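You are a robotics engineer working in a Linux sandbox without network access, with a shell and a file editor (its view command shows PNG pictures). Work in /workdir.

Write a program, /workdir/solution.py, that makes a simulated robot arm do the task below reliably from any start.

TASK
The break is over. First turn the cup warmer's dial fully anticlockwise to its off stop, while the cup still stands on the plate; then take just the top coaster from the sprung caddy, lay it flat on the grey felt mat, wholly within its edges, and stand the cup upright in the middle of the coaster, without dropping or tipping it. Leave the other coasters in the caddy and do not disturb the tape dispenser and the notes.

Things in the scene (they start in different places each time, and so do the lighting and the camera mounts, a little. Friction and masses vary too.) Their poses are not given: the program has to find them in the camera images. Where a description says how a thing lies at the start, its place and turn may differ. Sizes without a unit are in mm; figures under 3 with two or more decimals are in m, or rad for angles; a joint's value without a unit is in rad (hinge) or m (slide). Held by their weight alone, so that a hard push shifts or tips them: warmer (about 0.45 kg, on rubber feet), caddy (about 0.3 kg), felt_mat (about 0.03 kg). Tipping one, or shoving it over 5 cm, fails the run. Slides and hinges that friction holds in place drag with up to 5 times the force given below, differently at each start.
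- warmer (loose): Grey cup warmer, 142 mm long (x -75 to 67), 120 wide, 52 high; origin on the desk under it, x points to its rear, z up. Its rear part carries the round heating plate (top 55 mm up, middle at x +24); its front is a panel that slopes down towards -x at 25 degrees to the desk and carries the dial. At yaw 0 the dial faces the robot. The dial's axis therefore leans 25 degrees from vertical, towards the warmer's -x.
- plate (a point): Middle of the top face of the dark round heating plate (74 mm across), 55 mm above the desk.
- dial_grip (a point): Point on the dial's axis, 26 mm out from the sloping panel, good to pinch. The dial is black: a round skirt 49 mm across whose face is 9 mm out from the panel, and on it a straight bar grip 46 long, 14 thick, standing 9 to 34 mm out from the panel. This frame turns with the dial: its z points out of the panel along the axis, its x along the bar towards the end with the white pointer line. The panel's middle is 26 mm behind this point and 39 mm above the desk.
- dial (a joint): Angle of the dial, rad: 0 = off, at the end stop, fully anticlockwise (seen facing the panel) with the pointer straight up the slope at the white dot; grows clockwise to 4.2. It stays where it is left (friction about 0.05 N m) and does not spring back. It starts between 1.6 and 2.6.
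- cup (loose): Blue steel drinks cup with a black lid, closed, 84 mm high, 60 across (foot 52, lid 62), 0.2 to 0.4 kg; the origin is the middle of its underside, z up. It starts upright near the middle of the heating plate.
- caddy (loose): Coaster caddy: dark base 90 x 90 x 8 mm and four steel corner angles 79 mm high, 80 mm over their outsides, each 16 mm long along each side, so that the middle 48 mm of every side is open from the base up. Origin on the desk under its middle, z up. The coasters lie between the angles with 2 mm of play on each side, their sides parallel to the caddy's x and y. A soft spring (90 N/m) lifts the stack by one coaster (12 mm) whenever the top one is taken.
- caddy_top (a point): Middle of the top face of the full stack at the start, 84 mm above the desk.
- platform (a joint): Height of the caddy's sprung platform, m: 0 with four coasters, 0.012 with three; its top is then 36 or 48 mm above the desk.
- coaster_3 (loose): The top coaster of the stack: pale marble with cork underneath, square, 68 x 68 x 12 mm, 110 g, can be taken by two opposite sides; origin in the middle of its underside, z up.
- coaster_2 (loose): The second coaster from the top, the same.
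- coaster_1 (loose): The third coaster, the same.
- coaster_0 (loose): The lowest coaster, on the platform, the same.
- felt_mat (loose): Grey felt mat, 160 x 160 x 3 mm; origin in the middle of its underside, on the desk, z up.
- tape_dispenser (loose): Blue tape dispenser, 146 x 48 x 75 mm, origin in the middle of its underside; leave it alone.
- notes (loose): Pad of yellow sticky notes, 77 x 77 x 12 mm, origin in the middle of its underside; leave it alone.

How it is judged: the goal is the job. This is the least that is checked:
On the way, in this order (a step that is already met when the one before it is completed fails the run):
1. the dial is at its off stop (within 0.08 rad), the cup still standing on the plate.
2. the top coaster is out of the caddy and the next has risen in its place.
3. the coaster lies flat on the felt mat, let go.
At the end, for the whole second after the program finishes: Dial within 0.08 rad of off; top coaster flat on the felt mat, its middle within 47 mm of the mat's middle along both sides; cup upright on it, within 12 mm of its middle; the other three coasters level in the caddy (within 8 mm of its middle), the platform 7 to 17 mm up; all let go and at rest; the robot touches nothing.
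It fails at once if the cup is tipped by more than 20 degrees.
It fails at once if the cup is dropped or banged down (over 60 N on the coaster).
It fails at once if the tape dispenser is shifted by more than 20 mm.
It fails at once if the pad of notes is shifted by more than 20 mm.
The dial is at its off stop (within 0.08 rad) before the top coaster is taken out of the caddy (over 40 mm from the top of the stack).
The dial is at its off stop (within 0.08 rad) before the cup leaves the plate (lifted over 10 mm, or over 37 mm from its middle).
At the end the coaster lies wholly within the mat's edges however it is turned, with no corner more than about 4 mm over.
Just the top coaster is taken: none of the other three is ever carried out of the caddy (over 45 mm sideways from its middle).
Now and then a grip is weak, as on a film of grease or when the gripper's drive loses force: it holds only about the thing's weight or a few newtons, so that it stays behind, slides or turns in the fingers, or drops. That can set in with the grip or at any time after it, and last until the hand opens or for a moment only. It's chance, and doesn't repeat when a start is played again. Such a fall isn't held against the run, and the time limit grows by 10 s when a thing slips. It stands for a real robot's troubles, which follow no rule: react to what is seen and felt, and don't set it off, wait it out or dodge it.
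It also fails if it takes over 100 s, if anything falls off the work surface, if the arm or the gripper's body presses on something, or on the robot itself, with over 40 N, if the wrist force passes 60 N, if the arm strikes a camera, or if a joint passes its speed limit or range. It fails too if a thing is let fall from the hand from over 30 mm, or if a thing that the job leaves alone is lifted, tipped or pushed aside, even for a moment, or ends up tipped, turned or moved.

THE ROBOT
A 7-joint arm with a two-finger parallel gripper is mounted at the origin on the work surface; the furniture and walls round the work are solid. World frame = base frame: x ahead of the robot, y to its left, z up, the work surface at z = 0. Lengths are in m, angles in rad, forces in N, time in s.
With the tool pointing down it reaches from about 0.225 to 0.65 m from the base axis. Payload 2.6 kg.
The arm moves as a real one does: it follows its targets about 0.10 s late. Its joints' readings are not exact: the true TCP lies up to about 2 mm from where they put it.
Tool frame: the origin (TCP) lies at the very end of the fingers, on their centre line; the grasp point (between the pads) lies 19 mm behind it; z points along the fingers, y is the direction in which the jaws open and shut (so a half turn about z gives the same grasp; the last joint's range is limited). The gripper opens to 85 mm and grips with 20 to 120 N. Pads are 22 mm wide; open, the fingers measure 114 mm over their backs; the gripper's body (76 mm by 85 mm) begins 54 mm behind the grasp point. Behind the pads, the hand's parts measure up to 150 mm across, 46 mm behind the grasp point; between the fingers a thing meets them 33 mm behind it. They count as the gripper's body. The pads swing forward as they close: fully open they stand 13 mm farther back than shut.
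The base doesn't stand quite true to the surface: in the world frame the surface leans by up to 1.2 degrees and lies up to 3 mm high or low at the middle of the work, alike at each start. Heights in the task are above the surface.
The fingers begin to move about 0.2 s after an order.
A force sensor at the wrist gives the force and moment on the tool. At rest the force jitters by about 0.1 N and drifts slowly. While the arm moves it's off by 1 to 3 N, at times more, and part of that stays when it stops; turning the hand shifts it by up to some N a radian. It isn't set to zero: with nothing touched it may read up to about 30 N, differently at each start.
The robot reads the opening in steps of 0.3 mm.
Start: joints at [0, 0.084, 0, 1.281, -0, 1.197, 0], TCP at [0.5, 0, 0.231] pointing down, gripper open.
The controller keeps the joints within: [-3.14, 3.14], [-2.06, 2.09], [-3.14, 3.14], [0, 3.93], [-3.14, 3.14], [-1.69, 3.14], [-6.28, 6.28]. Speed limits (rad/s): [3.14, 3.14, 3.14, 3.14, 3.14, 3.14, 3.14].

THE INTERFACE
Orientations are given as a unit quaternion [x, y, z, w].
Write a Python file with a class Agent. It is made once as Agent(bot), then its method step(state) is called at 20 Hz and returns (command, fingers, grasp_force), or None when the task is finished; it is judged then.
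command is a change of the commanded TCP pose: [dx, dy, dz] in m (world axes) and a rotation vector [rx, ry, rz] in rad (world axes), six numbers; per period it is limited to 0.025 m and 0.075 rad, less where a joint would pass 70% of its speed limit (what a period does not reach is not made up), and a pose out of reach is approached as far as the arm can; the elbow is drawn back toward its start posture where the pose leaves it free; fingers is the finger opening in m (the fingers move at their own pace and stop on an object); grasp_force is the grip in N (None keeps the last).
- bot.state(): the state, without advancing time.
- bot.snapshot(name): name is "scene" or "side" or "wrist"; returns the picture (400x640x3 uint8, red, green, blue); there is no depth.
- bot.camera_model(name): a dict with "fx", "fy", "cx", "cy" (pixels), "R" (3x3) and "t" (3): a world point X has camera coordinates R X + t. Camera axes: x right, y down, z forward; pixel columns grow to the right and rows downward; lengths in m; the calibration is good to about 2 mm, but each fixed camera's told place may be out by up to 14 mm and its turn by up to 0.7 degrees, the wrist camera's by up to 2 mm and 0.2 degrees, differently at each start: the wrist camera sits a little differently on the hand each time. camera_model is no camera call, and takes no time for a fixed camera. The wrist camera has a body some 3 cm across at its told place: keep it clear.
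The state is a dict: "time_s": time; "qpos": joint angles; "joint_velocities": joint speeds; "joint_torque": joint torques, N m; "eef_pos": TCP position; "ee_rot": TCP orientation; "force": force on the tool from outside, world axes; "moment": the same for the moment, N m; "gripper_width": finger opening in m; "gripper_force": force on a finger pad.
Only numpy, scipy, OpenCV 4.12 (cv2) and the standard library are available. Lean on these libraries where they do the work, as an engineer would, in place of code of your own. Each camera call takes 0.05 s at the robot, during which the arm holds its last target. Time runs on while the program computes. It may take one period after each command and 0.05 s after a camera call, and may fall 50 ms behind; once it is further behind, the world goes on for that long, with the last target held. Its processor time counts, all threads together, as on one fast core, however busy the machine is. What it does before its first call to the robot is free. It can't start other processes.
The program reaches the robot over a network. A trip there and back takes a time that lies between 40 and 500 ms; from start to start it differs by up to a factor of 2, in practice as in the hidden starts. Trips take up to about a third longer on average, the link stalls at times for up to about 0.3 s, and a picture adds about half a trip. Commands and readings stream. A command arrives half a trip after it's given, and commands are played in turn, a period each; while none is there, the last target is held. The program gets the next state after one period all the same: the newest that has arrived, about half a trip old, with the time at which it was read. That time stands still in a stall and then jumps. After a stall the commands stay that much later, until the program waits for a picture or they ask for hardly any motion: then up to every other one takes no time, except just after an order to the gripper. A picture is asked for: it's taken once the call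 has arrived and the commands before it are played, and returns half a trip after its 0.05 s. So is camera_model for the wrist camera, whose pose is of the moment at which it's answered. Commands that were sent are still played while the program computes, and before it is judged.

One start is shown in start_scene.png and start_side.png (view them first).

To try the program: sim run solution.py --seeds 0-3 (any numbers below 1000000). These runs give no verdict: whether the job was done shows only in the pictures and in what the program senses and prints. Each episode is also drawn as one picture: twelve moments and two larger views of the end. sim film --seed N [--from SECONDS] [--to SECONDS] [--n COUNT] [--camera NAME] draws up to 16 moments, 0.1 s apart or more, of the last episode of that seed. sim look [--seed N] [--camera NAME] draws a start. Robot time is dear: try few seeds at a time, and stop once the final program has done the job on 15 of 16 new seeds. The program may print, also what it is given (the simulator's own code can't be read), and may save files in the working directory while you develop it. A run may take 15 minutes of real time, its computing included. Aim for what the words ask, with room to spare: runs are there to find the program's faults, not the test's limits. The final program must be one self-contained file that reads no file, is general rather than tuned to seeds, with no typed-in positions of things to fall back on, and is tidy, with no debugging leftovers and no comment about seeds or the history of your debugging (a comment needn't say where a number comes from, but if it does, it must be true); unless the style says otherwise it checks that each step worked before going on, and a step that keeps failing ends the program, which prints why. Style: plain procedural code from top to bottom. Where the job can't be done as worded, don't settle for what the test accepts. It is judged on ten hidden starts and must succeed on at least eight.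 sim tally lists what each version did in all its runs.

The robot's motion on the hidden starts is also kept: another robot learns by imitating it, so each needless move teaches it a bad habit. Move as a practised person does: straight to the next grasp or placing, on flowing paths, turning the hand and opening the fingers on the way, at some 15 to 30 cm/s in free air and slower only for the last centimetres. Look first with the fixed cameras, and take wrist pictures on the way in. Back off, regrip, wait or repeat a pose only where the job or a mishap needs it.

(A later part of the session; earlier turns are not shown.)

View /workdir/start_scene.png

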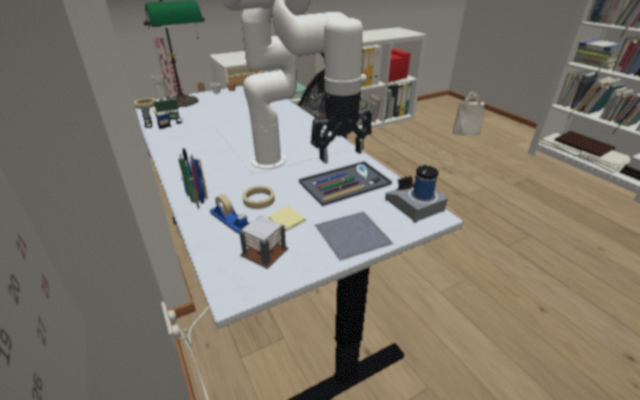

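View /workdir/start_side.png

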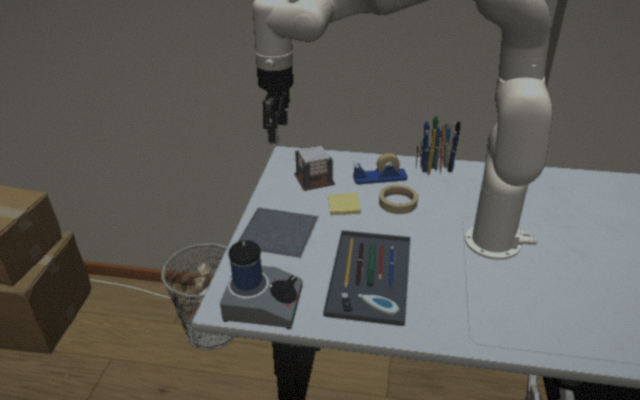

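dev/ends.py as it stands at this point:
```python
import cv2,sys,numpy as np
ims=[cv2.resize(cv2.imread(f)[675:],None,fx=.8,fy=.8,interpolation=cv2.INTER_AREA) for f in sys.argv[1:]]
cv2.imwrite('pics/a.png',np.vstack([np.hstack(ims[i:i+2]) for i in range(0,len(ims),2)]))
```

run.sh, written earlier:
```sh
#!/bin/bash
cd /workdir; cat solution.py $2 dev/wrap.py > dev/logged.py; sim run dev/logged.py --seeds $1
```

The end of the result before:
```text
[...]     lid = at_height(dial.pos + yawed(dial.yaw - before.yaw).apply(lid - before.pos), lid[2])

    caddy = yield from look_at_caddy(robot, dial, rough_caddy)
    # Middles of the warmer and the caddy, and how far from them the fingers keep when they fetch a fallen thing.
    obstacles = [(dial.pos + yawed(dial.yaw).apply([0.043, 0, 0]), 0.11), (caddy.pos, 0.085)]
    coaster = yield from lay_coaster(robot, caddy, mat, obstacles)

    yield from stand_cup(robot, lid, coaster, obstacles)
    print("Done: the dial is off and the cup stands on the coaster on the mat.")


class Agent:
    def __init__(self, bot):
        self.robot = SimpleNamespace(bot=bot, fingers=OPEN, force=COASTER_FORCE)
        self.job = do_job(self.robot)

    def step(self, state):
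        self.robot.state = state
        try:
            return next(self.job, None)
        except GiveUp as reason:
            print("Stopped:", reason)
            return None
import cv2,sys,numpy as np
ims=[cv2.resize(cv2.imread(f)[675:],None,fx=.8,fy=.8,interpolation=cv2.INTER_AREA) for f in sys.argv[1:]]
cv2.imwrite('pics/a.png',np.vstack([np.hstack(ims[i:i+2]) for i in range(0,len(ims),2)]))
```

```bash
cd /workdir && python3 dev/ends.py pics/film_55_30*.png
```

View /workdir/pics/a.png

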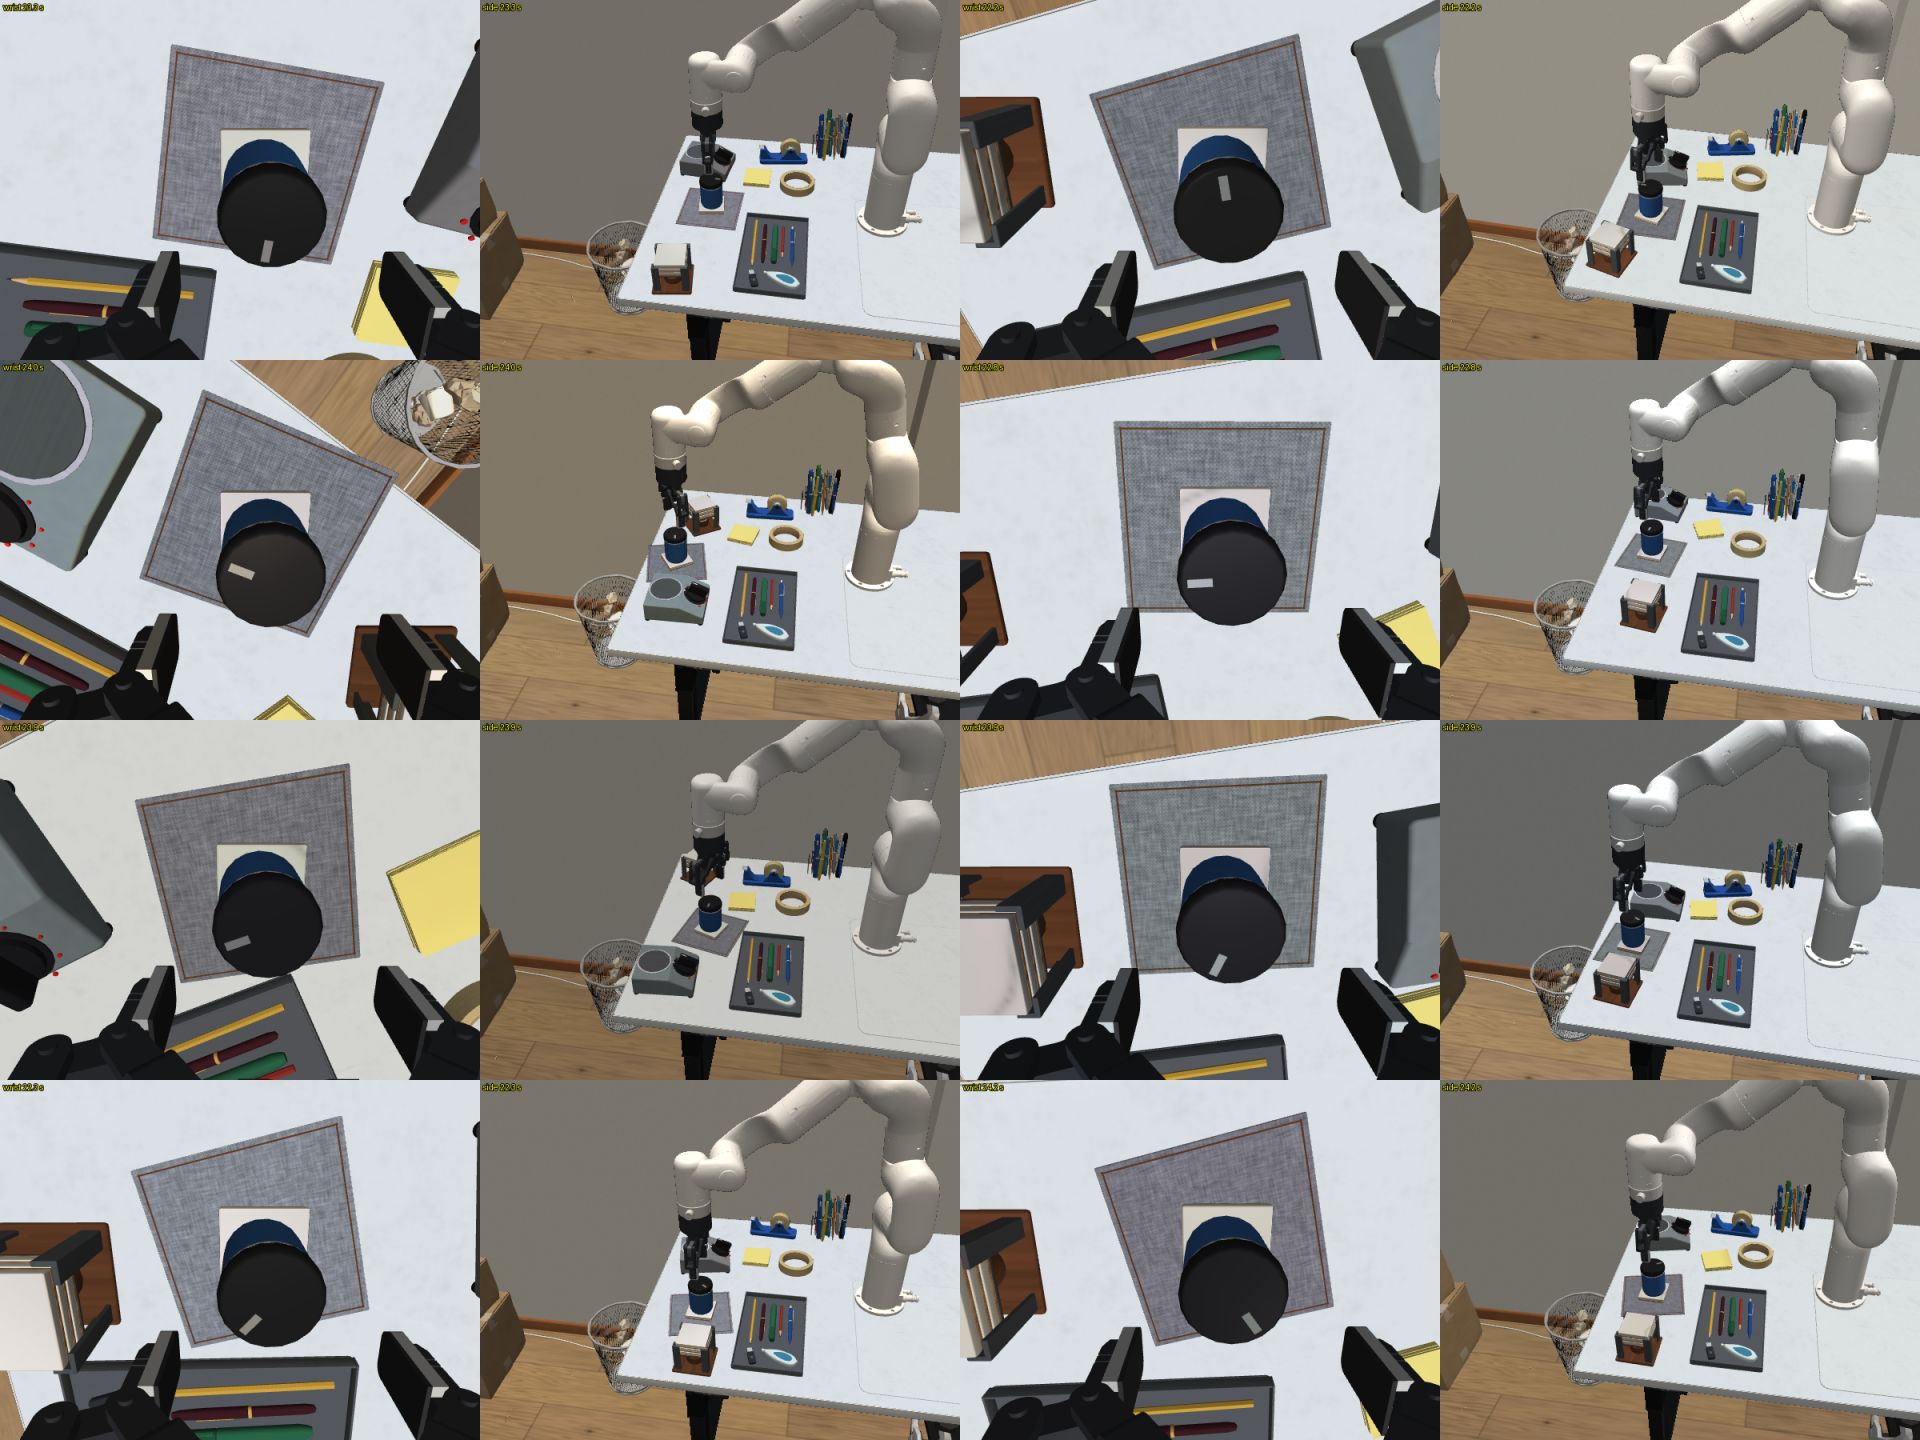

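```bash
cd /workdir && sim run solution.py --seeds 308-315 2>&1 | tail -60; python3 dev/ends.py pics/film_56_3*.png
```

```bash
cd /workdir && sed -n 305,482p solution.py
```

```text
seed 308: ran (27.22 s, 0.28 s of it while the program computed)
  peaks (forces smoothed over 0.04 s; joint_speed as a share of its limit): {'wrist_N': 9.17, 'joint_speed': 0.6}
  printed:
    The cup is not in the middle of the coaster; fetching it again.
    Done: the dial is off and the cup stands on the coaster on the mat.
seed 309: ran (23.99 s, 0.34 s of it while the program computed)
  peaks (forces smoothed over 0.04 s; joint_speed as a share of its limit): {'wrist_N': 10.39, 'joint_speed': 0.56}
  printed:
    Done: the dial is off and the cup stands on the coaster on the mat.
seed 310: ran (23.87 s, 0.36 s of it while the program computed)
  peaks (forces smoothed over 0.04 s; joint_speed as a share of its limit): {'wrist_N': 12.7, 'joint_speed': 0.7}
  printed:
    Done: the dial is off and the cup stands on the coaster on the mat.
seed 311: ran (24.21 s, 0.34 s of it while the program computed)
  peaks (forces smoothed over 0.04 s; joint_speed as a share of its limit): {'wrist_N': 10.58, 'joint_speed': 0.65}
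  printed:
    Done: the dial is off and the cup stands on the coaster on the mat.
seed 312: ran (25.62 s, 0.37 s of it while the program computed)
  peaks (forces smoothed over 0.04 s; joint_speed as a share of its limit): {'wrist_N': 14.22, 'joint_speed': 0.7}
  printed:
    Done: the dial is off and the cup stands on the coaster on the mat.
seed 313: ran (24.46 s, 0.33 s of it while the program computed)
  peaks (forces smoothed over 0.04 s; joint_speed as a share of its limit): {'wrist_N': 36.51, 'joint_speed': 0.44}
  printed:
    Done: the dial is off and the cup stands on the coaster on the mat.
seed 314: ran (23.57 s, 0.3 s of it while the program computed)
  peaks (forces smoothed over 0.04 s; joint_speed as a share of its limit): {'wrist_N': 9.37, 'joint_speed': 0.56}
  printed:
    Done: the dial is off and the cup stands on the coaster on the mat.
seed 315: ran (22.38 s, 0.37 s of it while the program computed)
  peaks (forces smoothed over 0.04 s; joint_speed as a share of its limit): {'wrist_N': 29.33, 'joint_speed': 0.7}
  printed:
    Done: the dial is off and the cup stands on the coaster on the mat.
seed 308 drawn, picture: /workdir/pics/film_63_308.png
seed 309 drawn, picture: /workdir/pics/film_63_309.png
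seed 310 drawn, picture: /workdir/pics/film_63_310.png
seed 311 drawn, picture: /workdir/pics/film_63_311.png
seed 312 drawn, picture: /workdir/pics/film_63_312.png
seed 313 drawn, picture: /workdir/pics/film_63_313.png
seed 314 drawn, picture: /workdir/pics/film_63_314.png
seed 315 drawn, picture: /workdir/pics/film_63_315.png
8 run
[ WARN:0@0.008] global loadsave.cpp:275 findDecoder imread_('pics/film_56_3*.png'): can't open/read file: check file path/integrity
Traceback (most recent call last):
  File "/workdir/dev/ends.py", line 2, in <module>
    ims=[cv2.resize(cv2.imread(f)[675:],None,fx=.8,fy=.8,interpolation=cv2.INTER_AREA) for f in sys.argv[1:]]
                    ~~~~~~~~~~~~~^^^^^^
TypeError: 'NoneType' object is not subscriptable
```

```text
    level = np.maximum(red, blue)
    bluish = cv2.blur((blue - red) / (np.abs(blue + red) + 0.1), (3, 3))
    shape = np.vstack([circle(LID_WIDTH - 0.002), circle(LID_WIDTH, -0.010)])
    lids = []
    for near in guesses:
        black = ramp(level, 0.45, 0.33) * ramp(bluish, 0.25, 0.15)
        for _ in range(2):
            rough = search_outline(view, black, circle(LID_WIDTH), near - 0.005 * UP, reach, 0.0015, [0])
            lid = fit_outline(view, np.minimum(level, 0.6), [shape], rough.pos + 0.005 * UP, 0, 0.004)
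            to_camera = at_height(-view.R.T @ view.t - lid.pos, 0)
            body = lid.pos + 0.03 * to_camera / np.linalg.norm(to_camera) - np.outer([0.025, 0.035, 0.045, 0.055], UP)
            if lid.support > 0.6 and sample(bluish, project(view, body)[None]).mean() > 0.15:
                lids.append(lid)
                break
            black[region(view, circle(LID_WIDTH) + rough.pos)] = 0
    return max(lids, key=lambda lid: lid.support, default=None)


def find_coaster(view, near, reach, hidden=None):
    """Middle of the top, and yaw, of a coaster at near's height: a pale square with an edge all round it."""
    blur = 0.0008 * view.K[0, 0] / (view.R @ near + view.t)[2]
    colour = cv2.GaussianBlur(np.dstack(balanced(view)), (0, 0), blur)
    slope = np.sqrt((cv2.Sobel(colour, -1, 1, 0) ** 2 + cv2.Sobel(colour, -1, 0, 1) ** 2).mean(2)) * blur / 8
    pale = ramp(colour.min(2), 0.5, 0.65)
    plain = pale * ramp(slope, 0.010, 0.005)
    filling = 0.8 * pale + 0.2 * plain
    if hidden is not None:
        filling[region(view, hidden)] = 0
    coaster = search_outline(view, filling, square(COASTER_SIDE - 0.004), near, reach, 0.0012, QUARTER_TURN, 1 - plain)
    return coaster if coaster.score > 0.6 else None


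def find_caddy(view, near, reach):
    """Origin and yaw of the caddy: the top coaster tells where to fit the caddy's dark outline."""
    top = find_coaster(view, near + STACK_HEIGHT * UP, reach)
    if top is None:
        return None
    post = prism(np.array([[40, 40], [24, 40], [24, 36], [36, 24], [40, 24]]) / 1000, 0.008, 0.079)
    parts = [prism(square(0.090), 0, 0.008)] + [yawed(k * np.pi / 2).apply(post) for k in range(4)]
    stack = prism(square(COASTER_SIDE + 0.003), 0.036, STACK_HEIGHT)
    caddy = fit_outline(view, sum(balanced(view)) / 3, parts, top.pos - STACK_HEIGHT * UP, top.yaw, 0.005, [stack])
    return caddy if caddy.support > 0.6 else None


# ---------------------------------------------------------------- moving

def command(robot, pos, rot):
    change = np.r_[pos - robot.pos, (rot * robot.rot.inv()).as_rotvec()]
    robot.pos, robot.rot = pos, rot
    return change, robot.fingers, robot.force


def hold(robot, periods):
    for _ in range(periods):
        yield command(robot, robot.pos, robot.rot)


def plan_path(robot, points, rot, turning, landing):
    """Poses, a period apart, on a smooth curve that is drawn toward the points and ends at the last.

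    The hand turns to rot over the share of the way that turning gives.
    """
    points = np.array([robot.pos, *points])
    degree = min(2, len(points) - 1)
    knots = np.r_[[0] * degree, np.linspace(0, 1, len(points) - degree + 1), [1] * degree]
    grid = np.linspace(0, 1, 400)
    path = BSpline(knots, points, degree)(grid)
    steps = np.linalg.norm(np.diff(path, axis=0), axis=1) + 1e-9
    length = np.r_[0, np.cumsum(steps)]
    turn = (rot * robot.rot.inv()).as_rotvec()
    if steps.sum() > 0.005:
        turned = np.sin(ramp(length / length[-1], *turning) * np.pi / 2)
    else:
        turned = grid

    # Time for each piece at full speed, stretched for bends, the landing, speeding up and slowing down.
    least = np.hypot(steps / SPEED, np.diff(turned) * np.linalg.norm(turn) / TURN_SPEED)
    bend = np.linalg.norm(np.gradient(np.diff(path, axis=0) / steps[:, None], axis=0), axis=1) / steps
    limit = np.minimum(np.sqrt(ACCELERATION / (bend + 1e-6)), np.interp(length[-1] - length[1:], *landing))
    pace = np.minimum(1, limit * least / steps) if steps.sum() > 0.005 else np.ones_like(least)
    elapsed = np.cumsum(least) - least / 2
    gain = 2 * ACCELERATION / SPEED
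    reachable = (pace ** 2 + gain * np.abs(elapsed[:, None] - elapsed)).min(1)
    pace = np.sqrt(np.minimum(reachable, gain * np.minimum(elapsed, least.sum() - elapsed)))
    times = np.r_[0, np.cumsum(least / pace)]
    ticks = np.linspace(0, times[-1], int(times[-1] / PERIOD) + 2)[1:]
    positions = np.column_stack([np.interp(ticks, times, axis) for axis in path.T])
    return zip(positions, Rot.from_rotvec(np.outer(np.interp(ticks, times, turned), turn)) * robot.rot)


def glide(robot, points, rot=None, turning=(0, 1), landing=NO_LANDING, stop=lambda: False):
    """Follow a smooth path. Returns False if stop() cut it short."""
    for pos, turned in plan_path(robot, points, robot.rot if rot is None else rot, turning, landing):
        if stop():
            return False
        yield command(robot, pos, turned)
    return True


def measured_pose(robot):
    return np.array(robot.state["eef_pos"]), Rot.from_quat(robot.state["ee_rot"])


def fell_short(robot):
    """With the arm at rest: has the controller dropped part of the commanded motion? If so, take that in."""
    pos, rot = measured_pose(robot)
    if np.linalg.norm(pos - robot.pos) < 0.0015 and (rot * robot.rot.inv()).magnitude() < 0.015:
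        return False
    robot.pos, robot.rot = pos, rot
    return True


def settle(robot):
    """Wait until the arm is at its target, or has come to rest short of it, and make up the difference."""
    pos, rot = robot.pos, robot.rot
    for _ in range(3):
        states = [robot.state]
        while np.linalg.norm(robot.state["eef_pos"] - pos) > 0.0015 and len(states) < 30:
            yield from hold(robot, 1)
            states.append(robot.state)
            if len(states) > 7:
                moved = np.linalg.norm(states[-1]["eef_pos"] - states[-3]["eef_pos"])
                if moved < 0.002 * (states[-1]["time_s"] - states[-3]["time_s"]):
                    break
        if not fell_short(robot):
            return
        yield from glide(robot, [pos], rot, landing=DIAL_LANDING)


def look(robot, settling=3):
    """A wrist picture, posed in the world, once the arm has caught up with its target."""
    yield from hold(robot, settling)
    image = robot.bot.snapshot("wrist")
    robot.state = robot.bot.state()
    fell_short(robot)
    pos, rot = measured_pose(robot)
    R = robot.camera.R @ rot.as_matrix().T
    return SimpleNamespace(image=image, K=robot.camera.K, R=R, t=robot.camera.t - R @ pos)


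def reach_in(robot, points, rot, turning, landing=LANDING):
    """Come in to a grasp. Returns False if the fingers meet something on the way."""
    rest = np.array(robot.state["force"])

    def blocked():
        return np.linalg.norm(robot.state["force"] - rest) > 12

    if (yield from glide(robot, points, rot, turning, landing, blocked)):
        return True
    print("The hand met something; backing out.")
    yield from glide(robot, [robot.state["eef_pos"] - robot.rot.apply(0.02 * UP)])
    return False


def holding(robot, width):
    return -0.004 < robot.state["gripper_width"] - width < 0.002


def grip(robot, width, force):
    """Close the fingers on something of the given width, once more if the grip feels weak. True if it is held."""
    for _ in range(2):
        robot.fingers, robot.force = max(width - 0.012, 0), force
        touching = 0
        for _ in range(40):
            yield from hold(robot, 1)
            touching += robot.state["gripper_width"] < width + 0.002
            firm = robot.state["gripper_force"] > 0.6 * force
            if touching > 6 or (touching and firm):
                break
        held = holding(robot, width)
        if held and firm:
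            return True
        print("The grip is weak." if held else "The fingers did not close on the thing.")
        yield from let_go(robot, width + 0.016, clear=width + 0.012)
        if not held:
            break
    return False
```

```bash
cd /workdir && python3 dev/ends.py pics/film_63_3*.png
```

View /workdir/pics/a.png

View /workdir/pics/film_63_313.png

```bash
cd /workdir && sim film --seed 308 --from 17 --to 27 --n 16 --camera side; cat dev/run.sh; cat dev/tr.py
```

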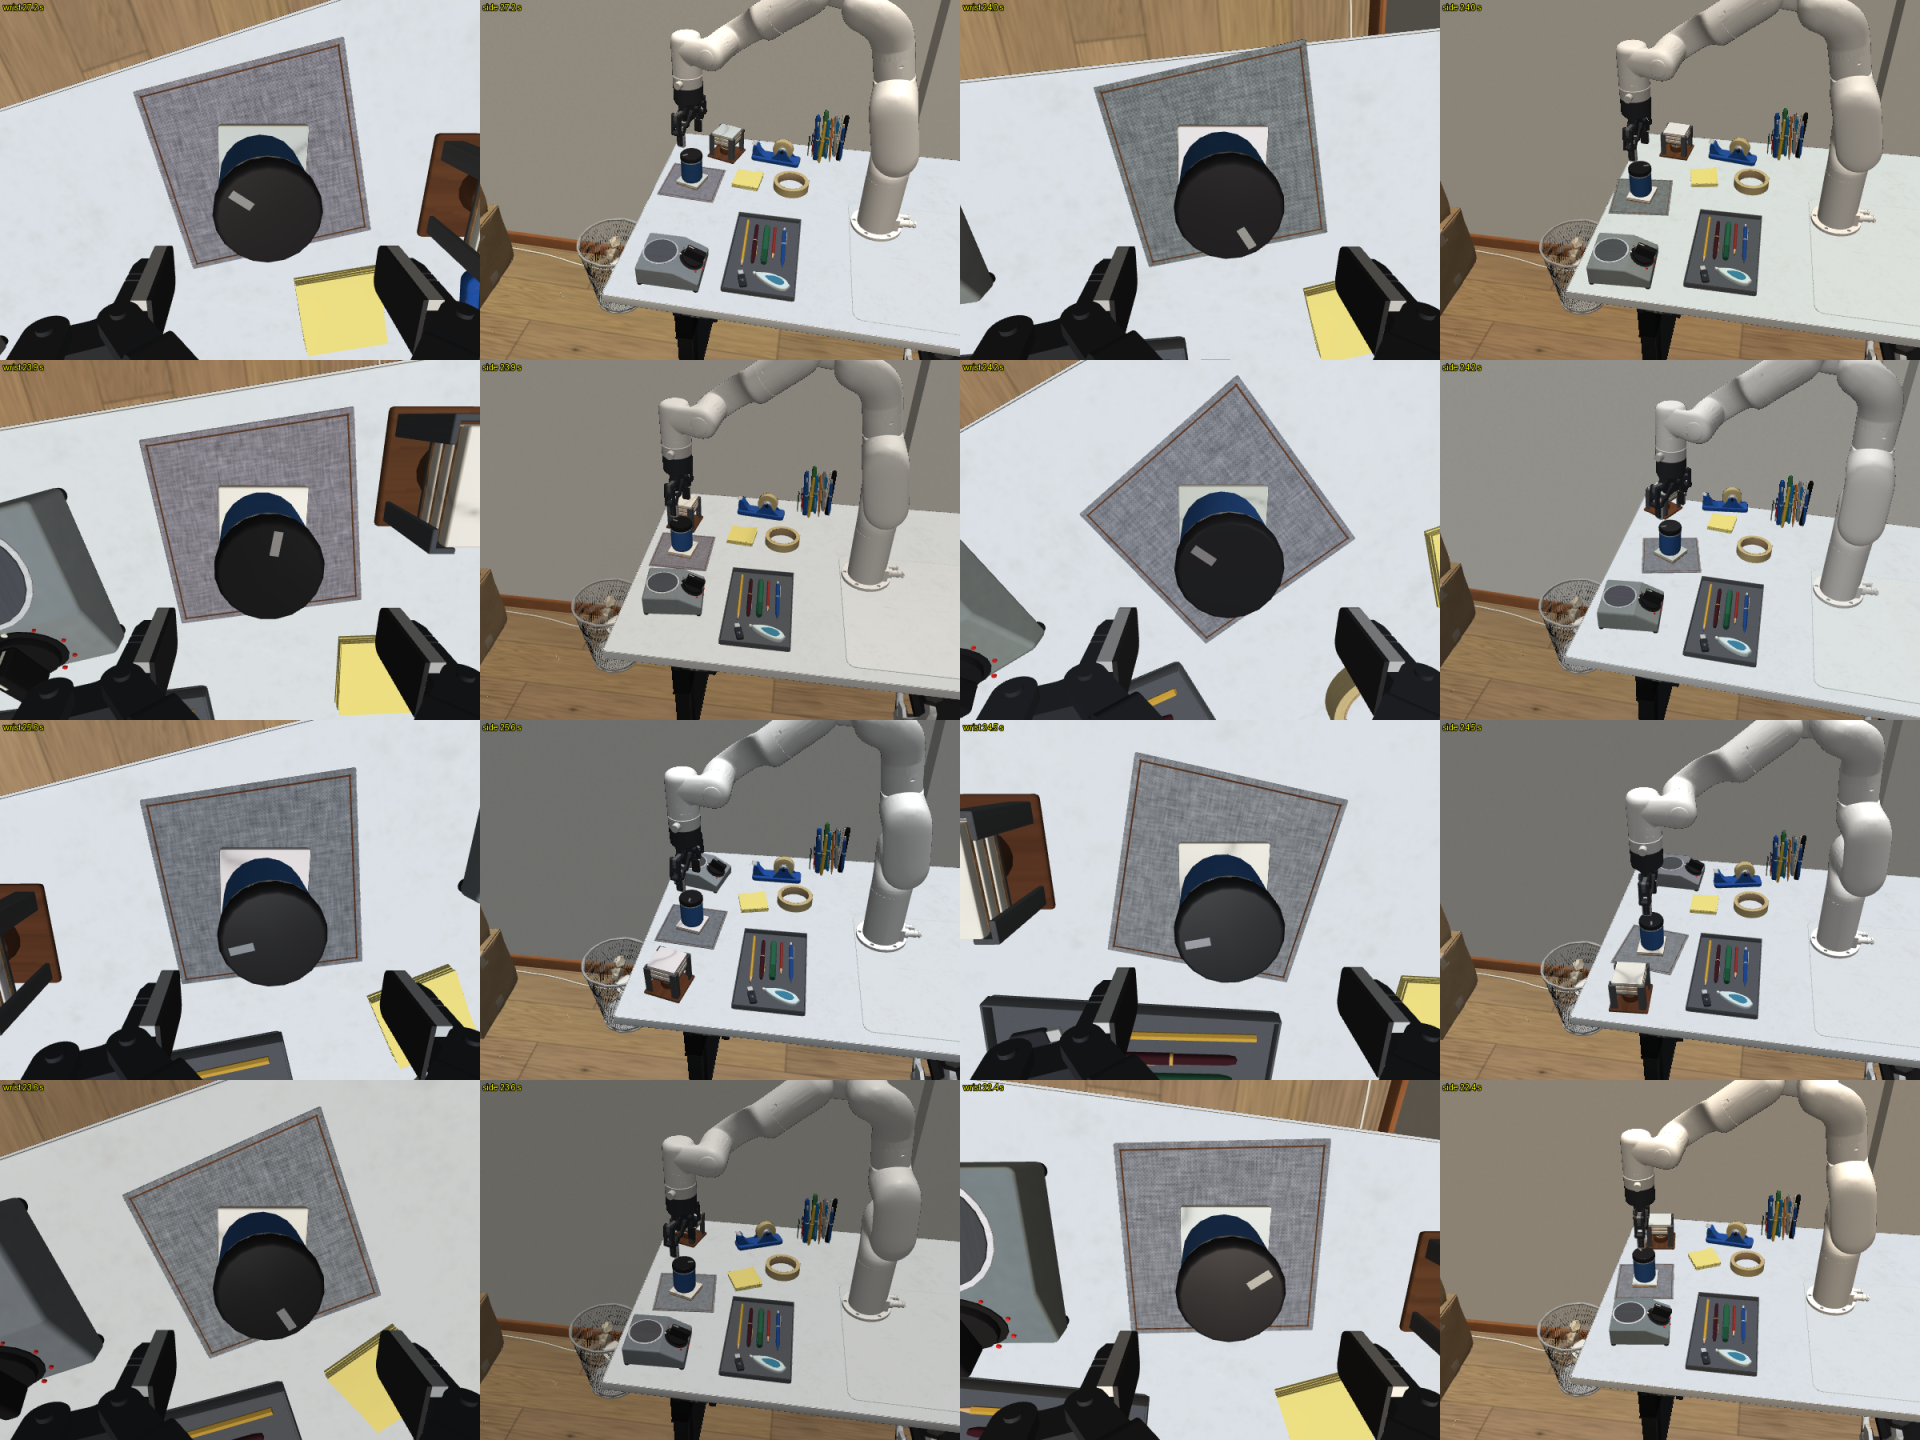

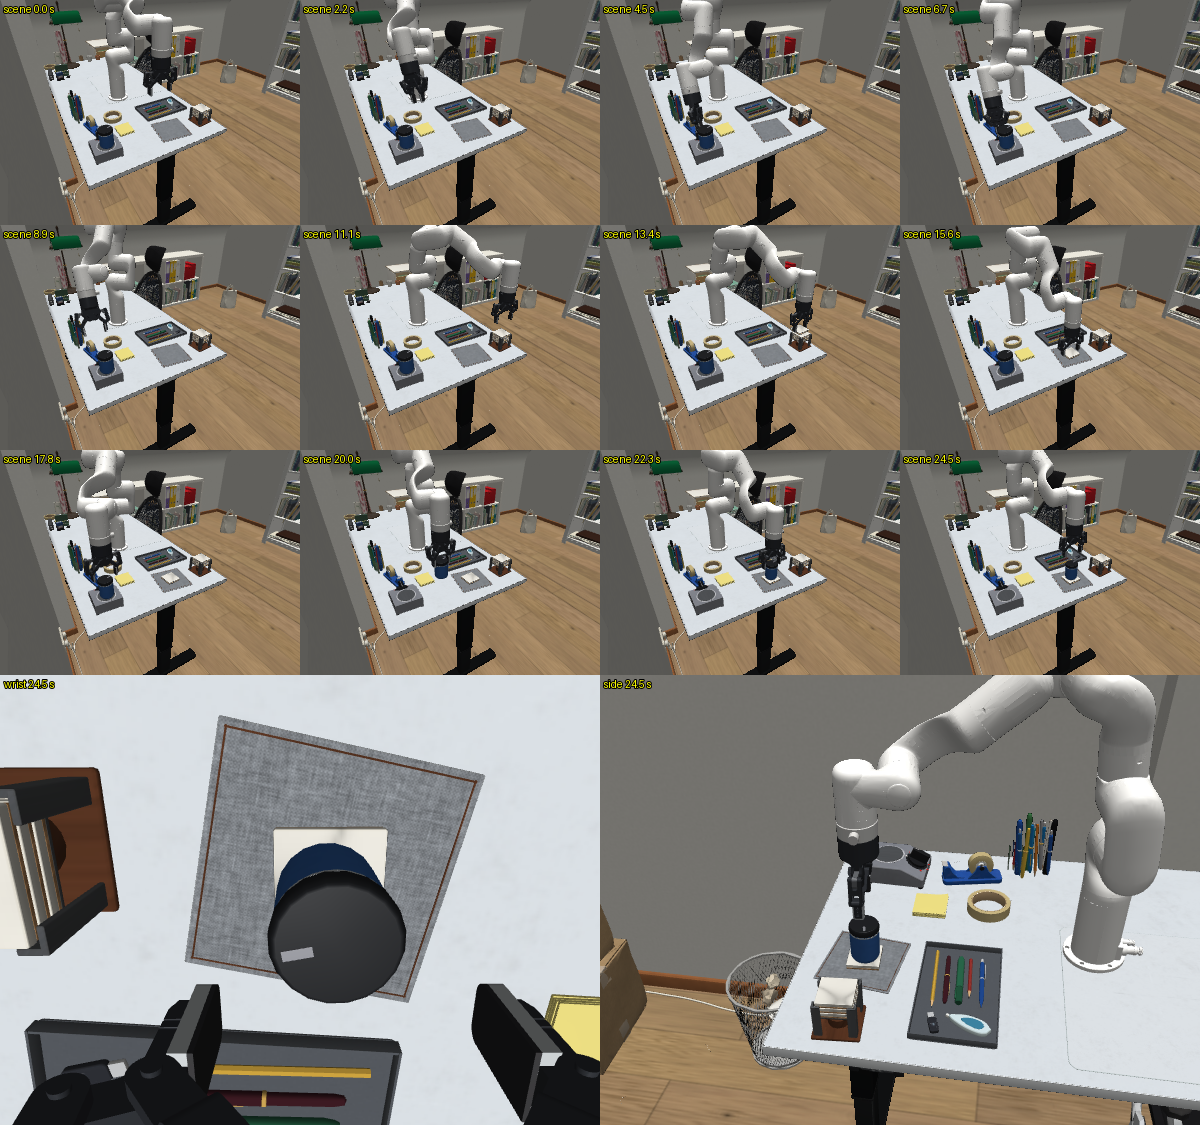

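```text
picture: /workdir/pics/part_2_308.png
#!/bin/bash
cd /workdir; cat solution.py $2 dev/wrap.py > dev/logged.py; sim run dev/logged.py --seeds $1
import pickle,sys,numpy as np
from scipy.spatial.transform import Rotation as Rot
np.set_printoptions(precision=1,suppress=True,linewidth=200,floatmode='fixed')
L=pickle.load(open(sys.argv[1],'rb'));a,b=float(sys.argv[2]),float(sys.argv[3]);k=int(sys.argv[4]) if len(sys.argv)>4 else 1
F0=L['steps'][0][0]['force'];M0=L['steps'][0][0]['moment']
for st,p,q,f,n in L['steps'][::k]:
    if a<=st['time_s']<=b:
        R=Rot.from_quat(st['ee_rot']);print('%.2f'%st['time_s'],'%.1f'%(p[2]*1e3),st['eef_pos']*1e3,'dR%.3f'%(R*Rot.from_quat(q).inv()).magnitude(),'F',st['force']-F0,'Mz%.2f'%R.inv().apply(st['moment'])[2],'w%.1f g%.0f'%(st['gripper_width']*1e3,st['gripper_force']),*( [st['qpos'].round(2).tolist()] if len(sys.argv)>5 else []),n.split('/',1)[-1])
```

View /workdir/pics/part_2_308.png

```bash
cd /workdir && sim film --seed 313 --from 3 --to 24 --n 16 --camera wrist; sim film --seed 315 --from 3 --to 22 --n 16 --camera wrist
```

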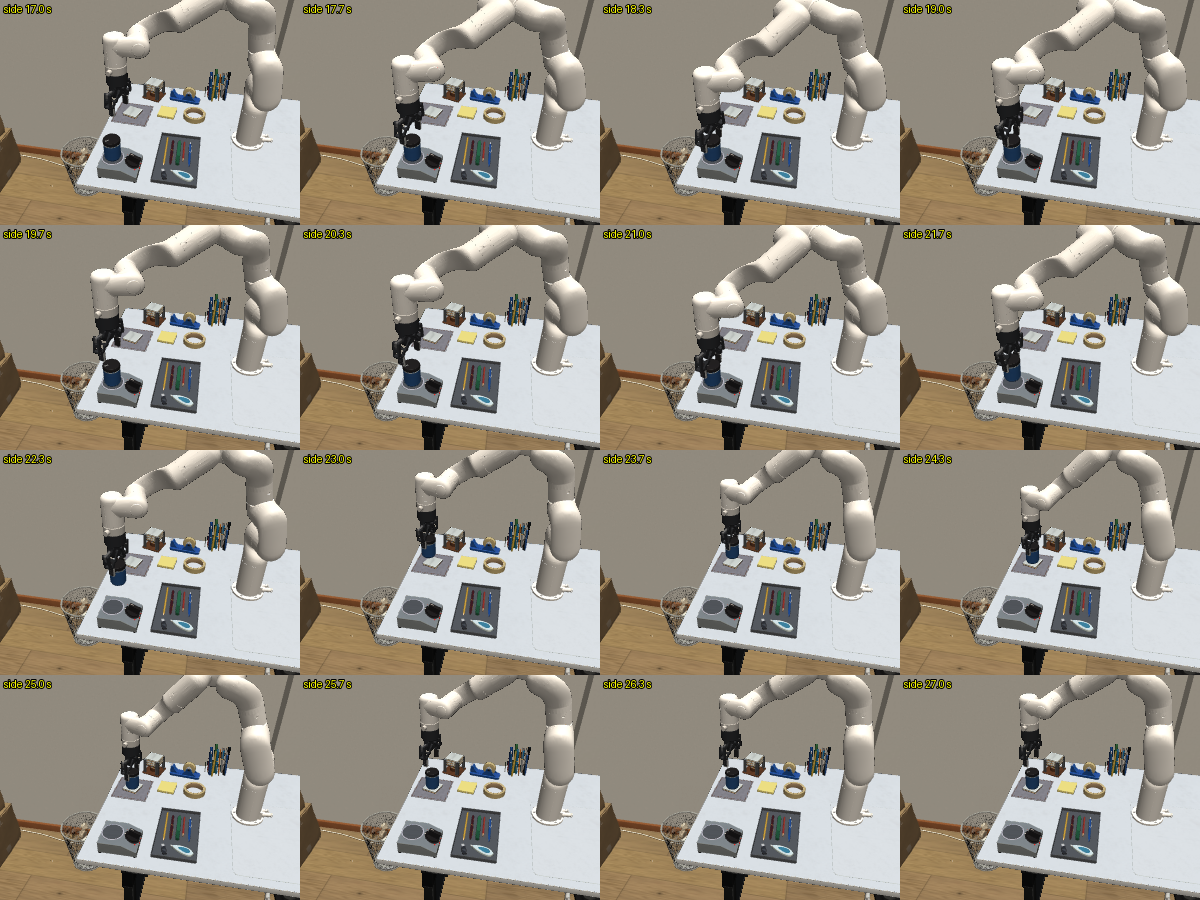

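```text
picture: /workdir/pics/part_3_313.png
picture: /workdir/pics/part_4_315.png
```

View /workdir/pics/part_3_313.png

View /workdir/pics/part_4_315.png

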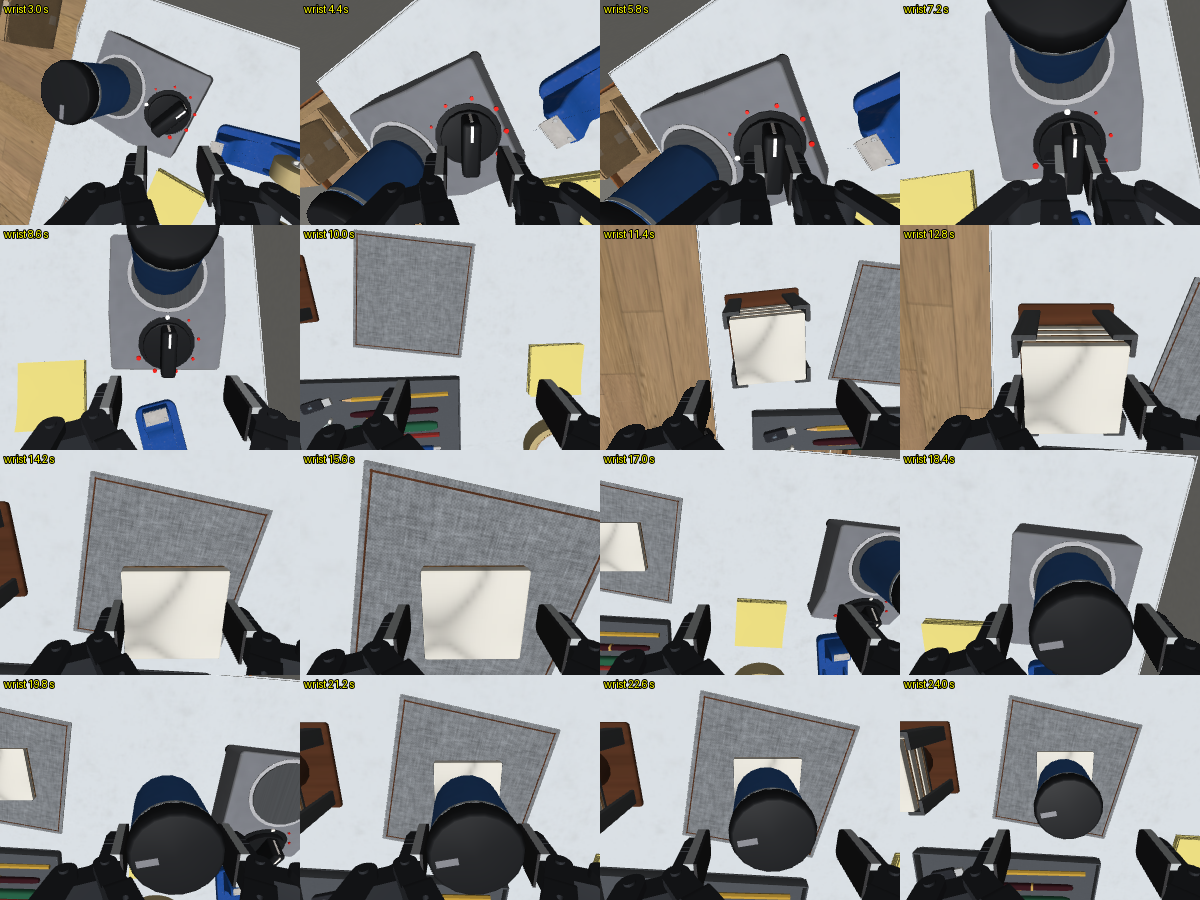

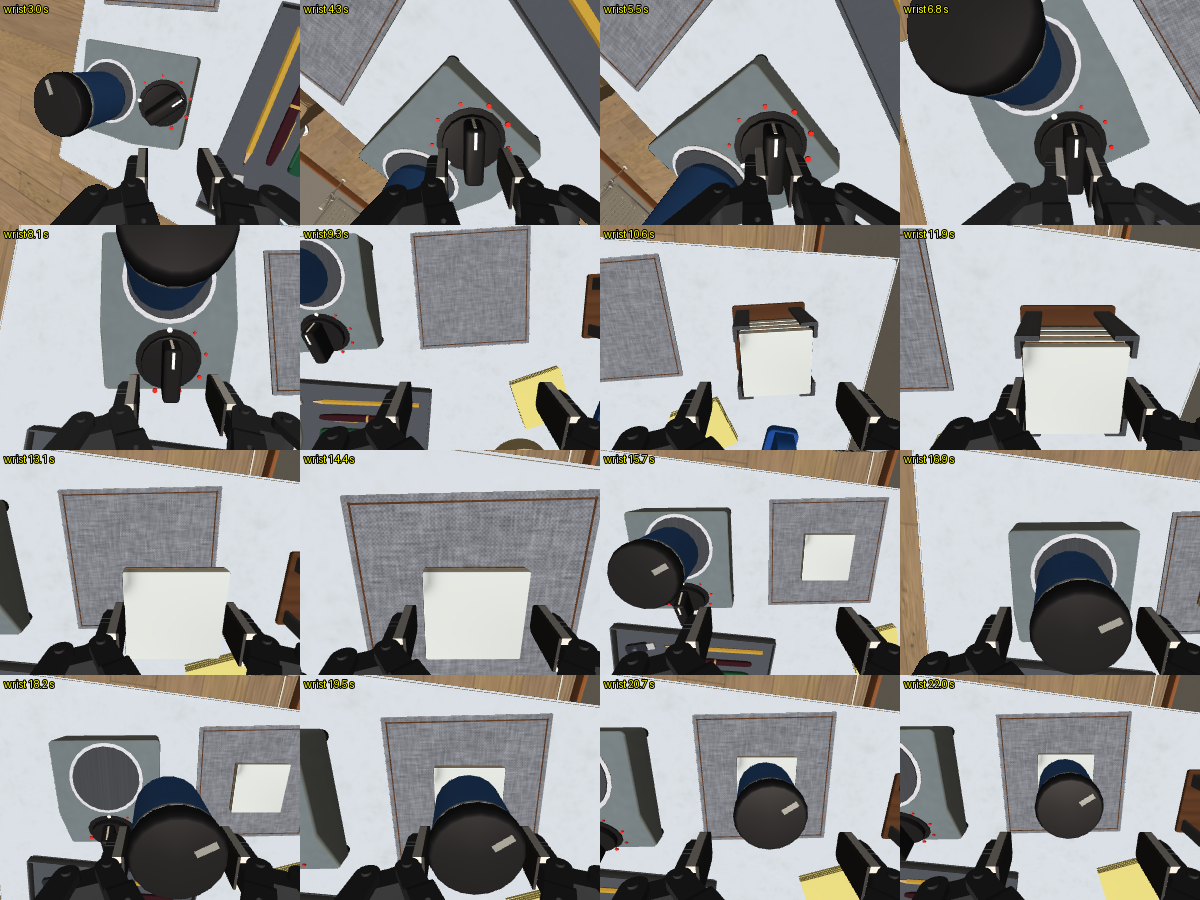

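```bash
cd /workdir && cat > dev/t20.py <<'E'
import pickle,glob,os,numpy as np
for f in sorted(glob.glob('data/r_*.pkl'),key=os.path.getmtime)[-22:]:
    L=pickle.load(open(f,'rb'));S=L['steps']
    if not S: continue
    F0=S[0][0]['force'];pk={}
    for st,p,q,fi,n in S:
        k=next((w for w in('wind_down','turn_dial_off','lay_coaster','stand_cup') if w in n),'other')
        v=np.linalg.norm(st['force']-F0)
        if v>pk.get(k,(0,))[0]: pk[k]=(round(v),n.split('/')[-2:][0])
    print(os.path.basename(f),pk)
E
python3 dev/t20.py; sim tally | tail -40; awk 'length>120' solution.py | wc -l; grep -nE "open\(|import os|seed" solution.py
```

```text
r_1799214128079.pkl {'other': (3, 'look_at_caddy'), 'turn_dial_off': (4, 'let_go'), 'lay_coaster': (14, 'let_go'), 'stand_cup': (12, 'let_go')}
r_1799214129277.pkl {'other': (2, 'look_at_caddy'), 'turn_dial_off': (5, 'let_go'), 'lay_coaster': (12, 'let_go'), 'stand_cup': (14, 'let_go')}
r_1799214140233.pkl {'other': (2, 'look_at_caddy'), 'turn_dial_off': (4, 'grip'), 'lay_coaster': (17, 'let_go'), 'stand_cup': (5, 'carry')}
r_1799214146433.pkl {'other': (2, 'look_at_caddy'), 'turn_dial_off': (3, 'turn_dial_off'), 'lay_coaster': (16, 'let_go'), 'stand_cup': (12, 'let_go')}
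r_1799214147144.pkl {'other': (3, 'look_at_warmer'), 'turn_dial_off': (4, 'turn_dial_off'), 'lay_coaster': (16, 'let_go'), 'stand_cup': (12, 'let_go')}
r_1799214289506.pkl {'other': (2, 'look_at_caddy'), 'turn_dial_off': (5, 'turn_dial_off'), 'lay_coaster': (3, 'look_down_on')}
r_1799214313984.pkl {'other': (2, 'look_at_caddy'), 'turn_dial_off': (4, 'turn_dial_off'), 'lay_coaster': (8, 'look_down_on'), 'stand_cup': (11, 'let_go')}
r_1799214340275.pkl {'other': (2, 'look_at_caddy'), 'turn_dial_off': (4, 'turn_dial_off'), 'lay_coaster': (13, 'let_go'), 'stand_cup': (13, 'carry')}
r_1799214360036.pkl {'other': (2, 'look_at_caddy'), 'turn_dial_off': (5, 'let_go'), 'lay_coaster': (9, 'let_go'), 'stand_cup': (6, 'carry')}
r_1799214518097.pkl {'other': (2, 'look_at_caddy'), 'turn_dial_off': (5, 'turn_dial_off'), 'lay_coaster': (23, 'let_go'), 'stand_cup': (9, 'let_go')}
r_1799214544259.pkl {'other': (3, 'look_at_caddy'), 'turn_dial_off': (4, 'let_go'), 'lay_coaster': (6, 'let_go'), 'stand_cup': (5, 'let_go')}
r_1799214568683.pkl {'other': (2, 'look_at_caddy'), 'turn_dial_off': (5, 'turn_dial_off'), 'lay_coaster': (3, 'grip')}
r_1799214772096.pkl {'other': (2, 'look_at_caddy'), 'turn_dial_off': (5, 'turn_dial_off'), 'lay_coaster': (10, 'let_go'), 'stand_cup': (18, 'let_go')}
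r_1799214806286.pkl {'other': (3, 'look'), 'turn_dial_off': (4, 'turn_dial_off'), 'lay_coaster': (11, 'let_go'), 'stand_cup': (6, 'let_go')}
r_1799214830355.pkl {'other': (2, 'look_at_caddy'), 'turn_dial_off': (5, 'turn_dial_off'), 'lay_coaster': (13, 'let_go'), 'stand_cup': (21, 'look_down_on')}
r_1799215027247.pkl {'other': (2, 'look_at_caddy'), 'turn_dial_off': (5, 'turn_dial_off'), 'lay_coaster': (12, 'let_go'), 'stand_cup': (12, 'let_go')}
r_1799215027720.pkl {'other': (3, 'look_at_warmer'), 'turn_dial_off': (4, 'turn_dial_off'), 'lay_coaster': (12, 'let_go'), 'stand_cup': (14, 'let_go')}
r_1799215031414.pkl {'other': (3, 'look_at_caddy'), 'turn_dial_off': (12, 'turn_dial_off'), 'lay_coaster': (21, 'let_go'), 'stand_cup': (11, 'let_go')}
r_1799215104313.pkl {'other': (3, 'look_at_caddy'), 'turn_dial_off': (14, 'let_go'), 'wind_down': (18, 'wind_down'), 'lay_coaster': (8, 'lay_coaster'), 'stand_cup': (9, 'stand_cup')}
r_1799215104667.pkl {'other': (3, 'look_at_caddy'), 'turn_dial_off': (13, 'let_go'), 'wind_down': (18, 'wind_down'), 'lay_coaster': (12, 'lay_coaster'), 'stand_cup': (8, 'stand_cup')}
r_1799215106184.pkl {'other': (2, 'look_at_caddy'), 'turn_dial_off': (9, 'let_go'), 'wind_down': (10, 'wind_down'), 'lay_coaster': (11, 'lay_coaster'), 'stand_cup': (12, 'stand_cup')}
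r_1799215124769.pkl {'other': (2, 'look_at_caddy'), 'turn_dial_off': (4, 'let_go'), 'wind_down': (11, 'wind_down'), 'lay_coaster': (5, 'let_go'), 'stand_cup': (8, 'let_go')}
versions 1-10: 24 runs
version 11, dev/logged.py: 1 runs, on seeds 16; peak wrist force 8 N, highest fall 25 mm, largest shift of a thing to be left alone 0 mm
version 12, dev/logged.py: 1 runs, on seeds 17; peak wrist force 4 N, highest fall 40 mm, largest shift of a thing to be left alone 0 mm
version 13, dev/logged.py: 1 runs, on seeds 16; peak wrist force 22 N, highest fall 0 mm, largest shift of a thing to be left alone 0 mm
version 14, dev/logged.py: 1 runs, on seeds 10; peak wrist force 6 N, highest fall 34 mm, largest shift of a thing to be left alone 0 mm
version 15, dev/logged.py: 1 runs, on seeds 14; peak wrist force 4 N, highest fall 6 mm, largest shift of a thing to be left alone 0 mm
version 16, dev/logged.py: 1 runs, on seeds 14; peak wrist force 16 N, highest fall 9 mm, largest shift of a thing to be left alone 0 mm
version 17, dev/logged.py: 1 runs, on seeds 18; peak wrist force 7 N, highest fall 2 mm, largest shift of a thing to be left alone 0 mm
version 18, dev/logged.py: 1 runs, on seeds 19; peak wrist force 7 N, highest fall 8 mm, largest shift of a thing to be left alone 0 mm
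version 19, solution.py: 8 runs, on seeds 100-107; peak wrist force 14 N, highest fall 0 mm, largest shift of a thing to be left alone 0 mm
version 20, dev/logged.py: 3 runs, on seeds 103,214,230; peak wrist force 20 N, highest fall 0 mm, largest shift of a thing to be left alone 0 mm
version 21, dev/logged.py: 4 runs, on seeds 10,103,230-231; peak wrist force 16 N, highest fall 0 mm, largest shift of a thing to be left alone 0 mm
version 22, solution.py as it stands: 16 runs, on seeds 300-315; peak wrist force 36 N, highest fall 0 mm, largest shift of a thing to be left alone 0 mm
0
```

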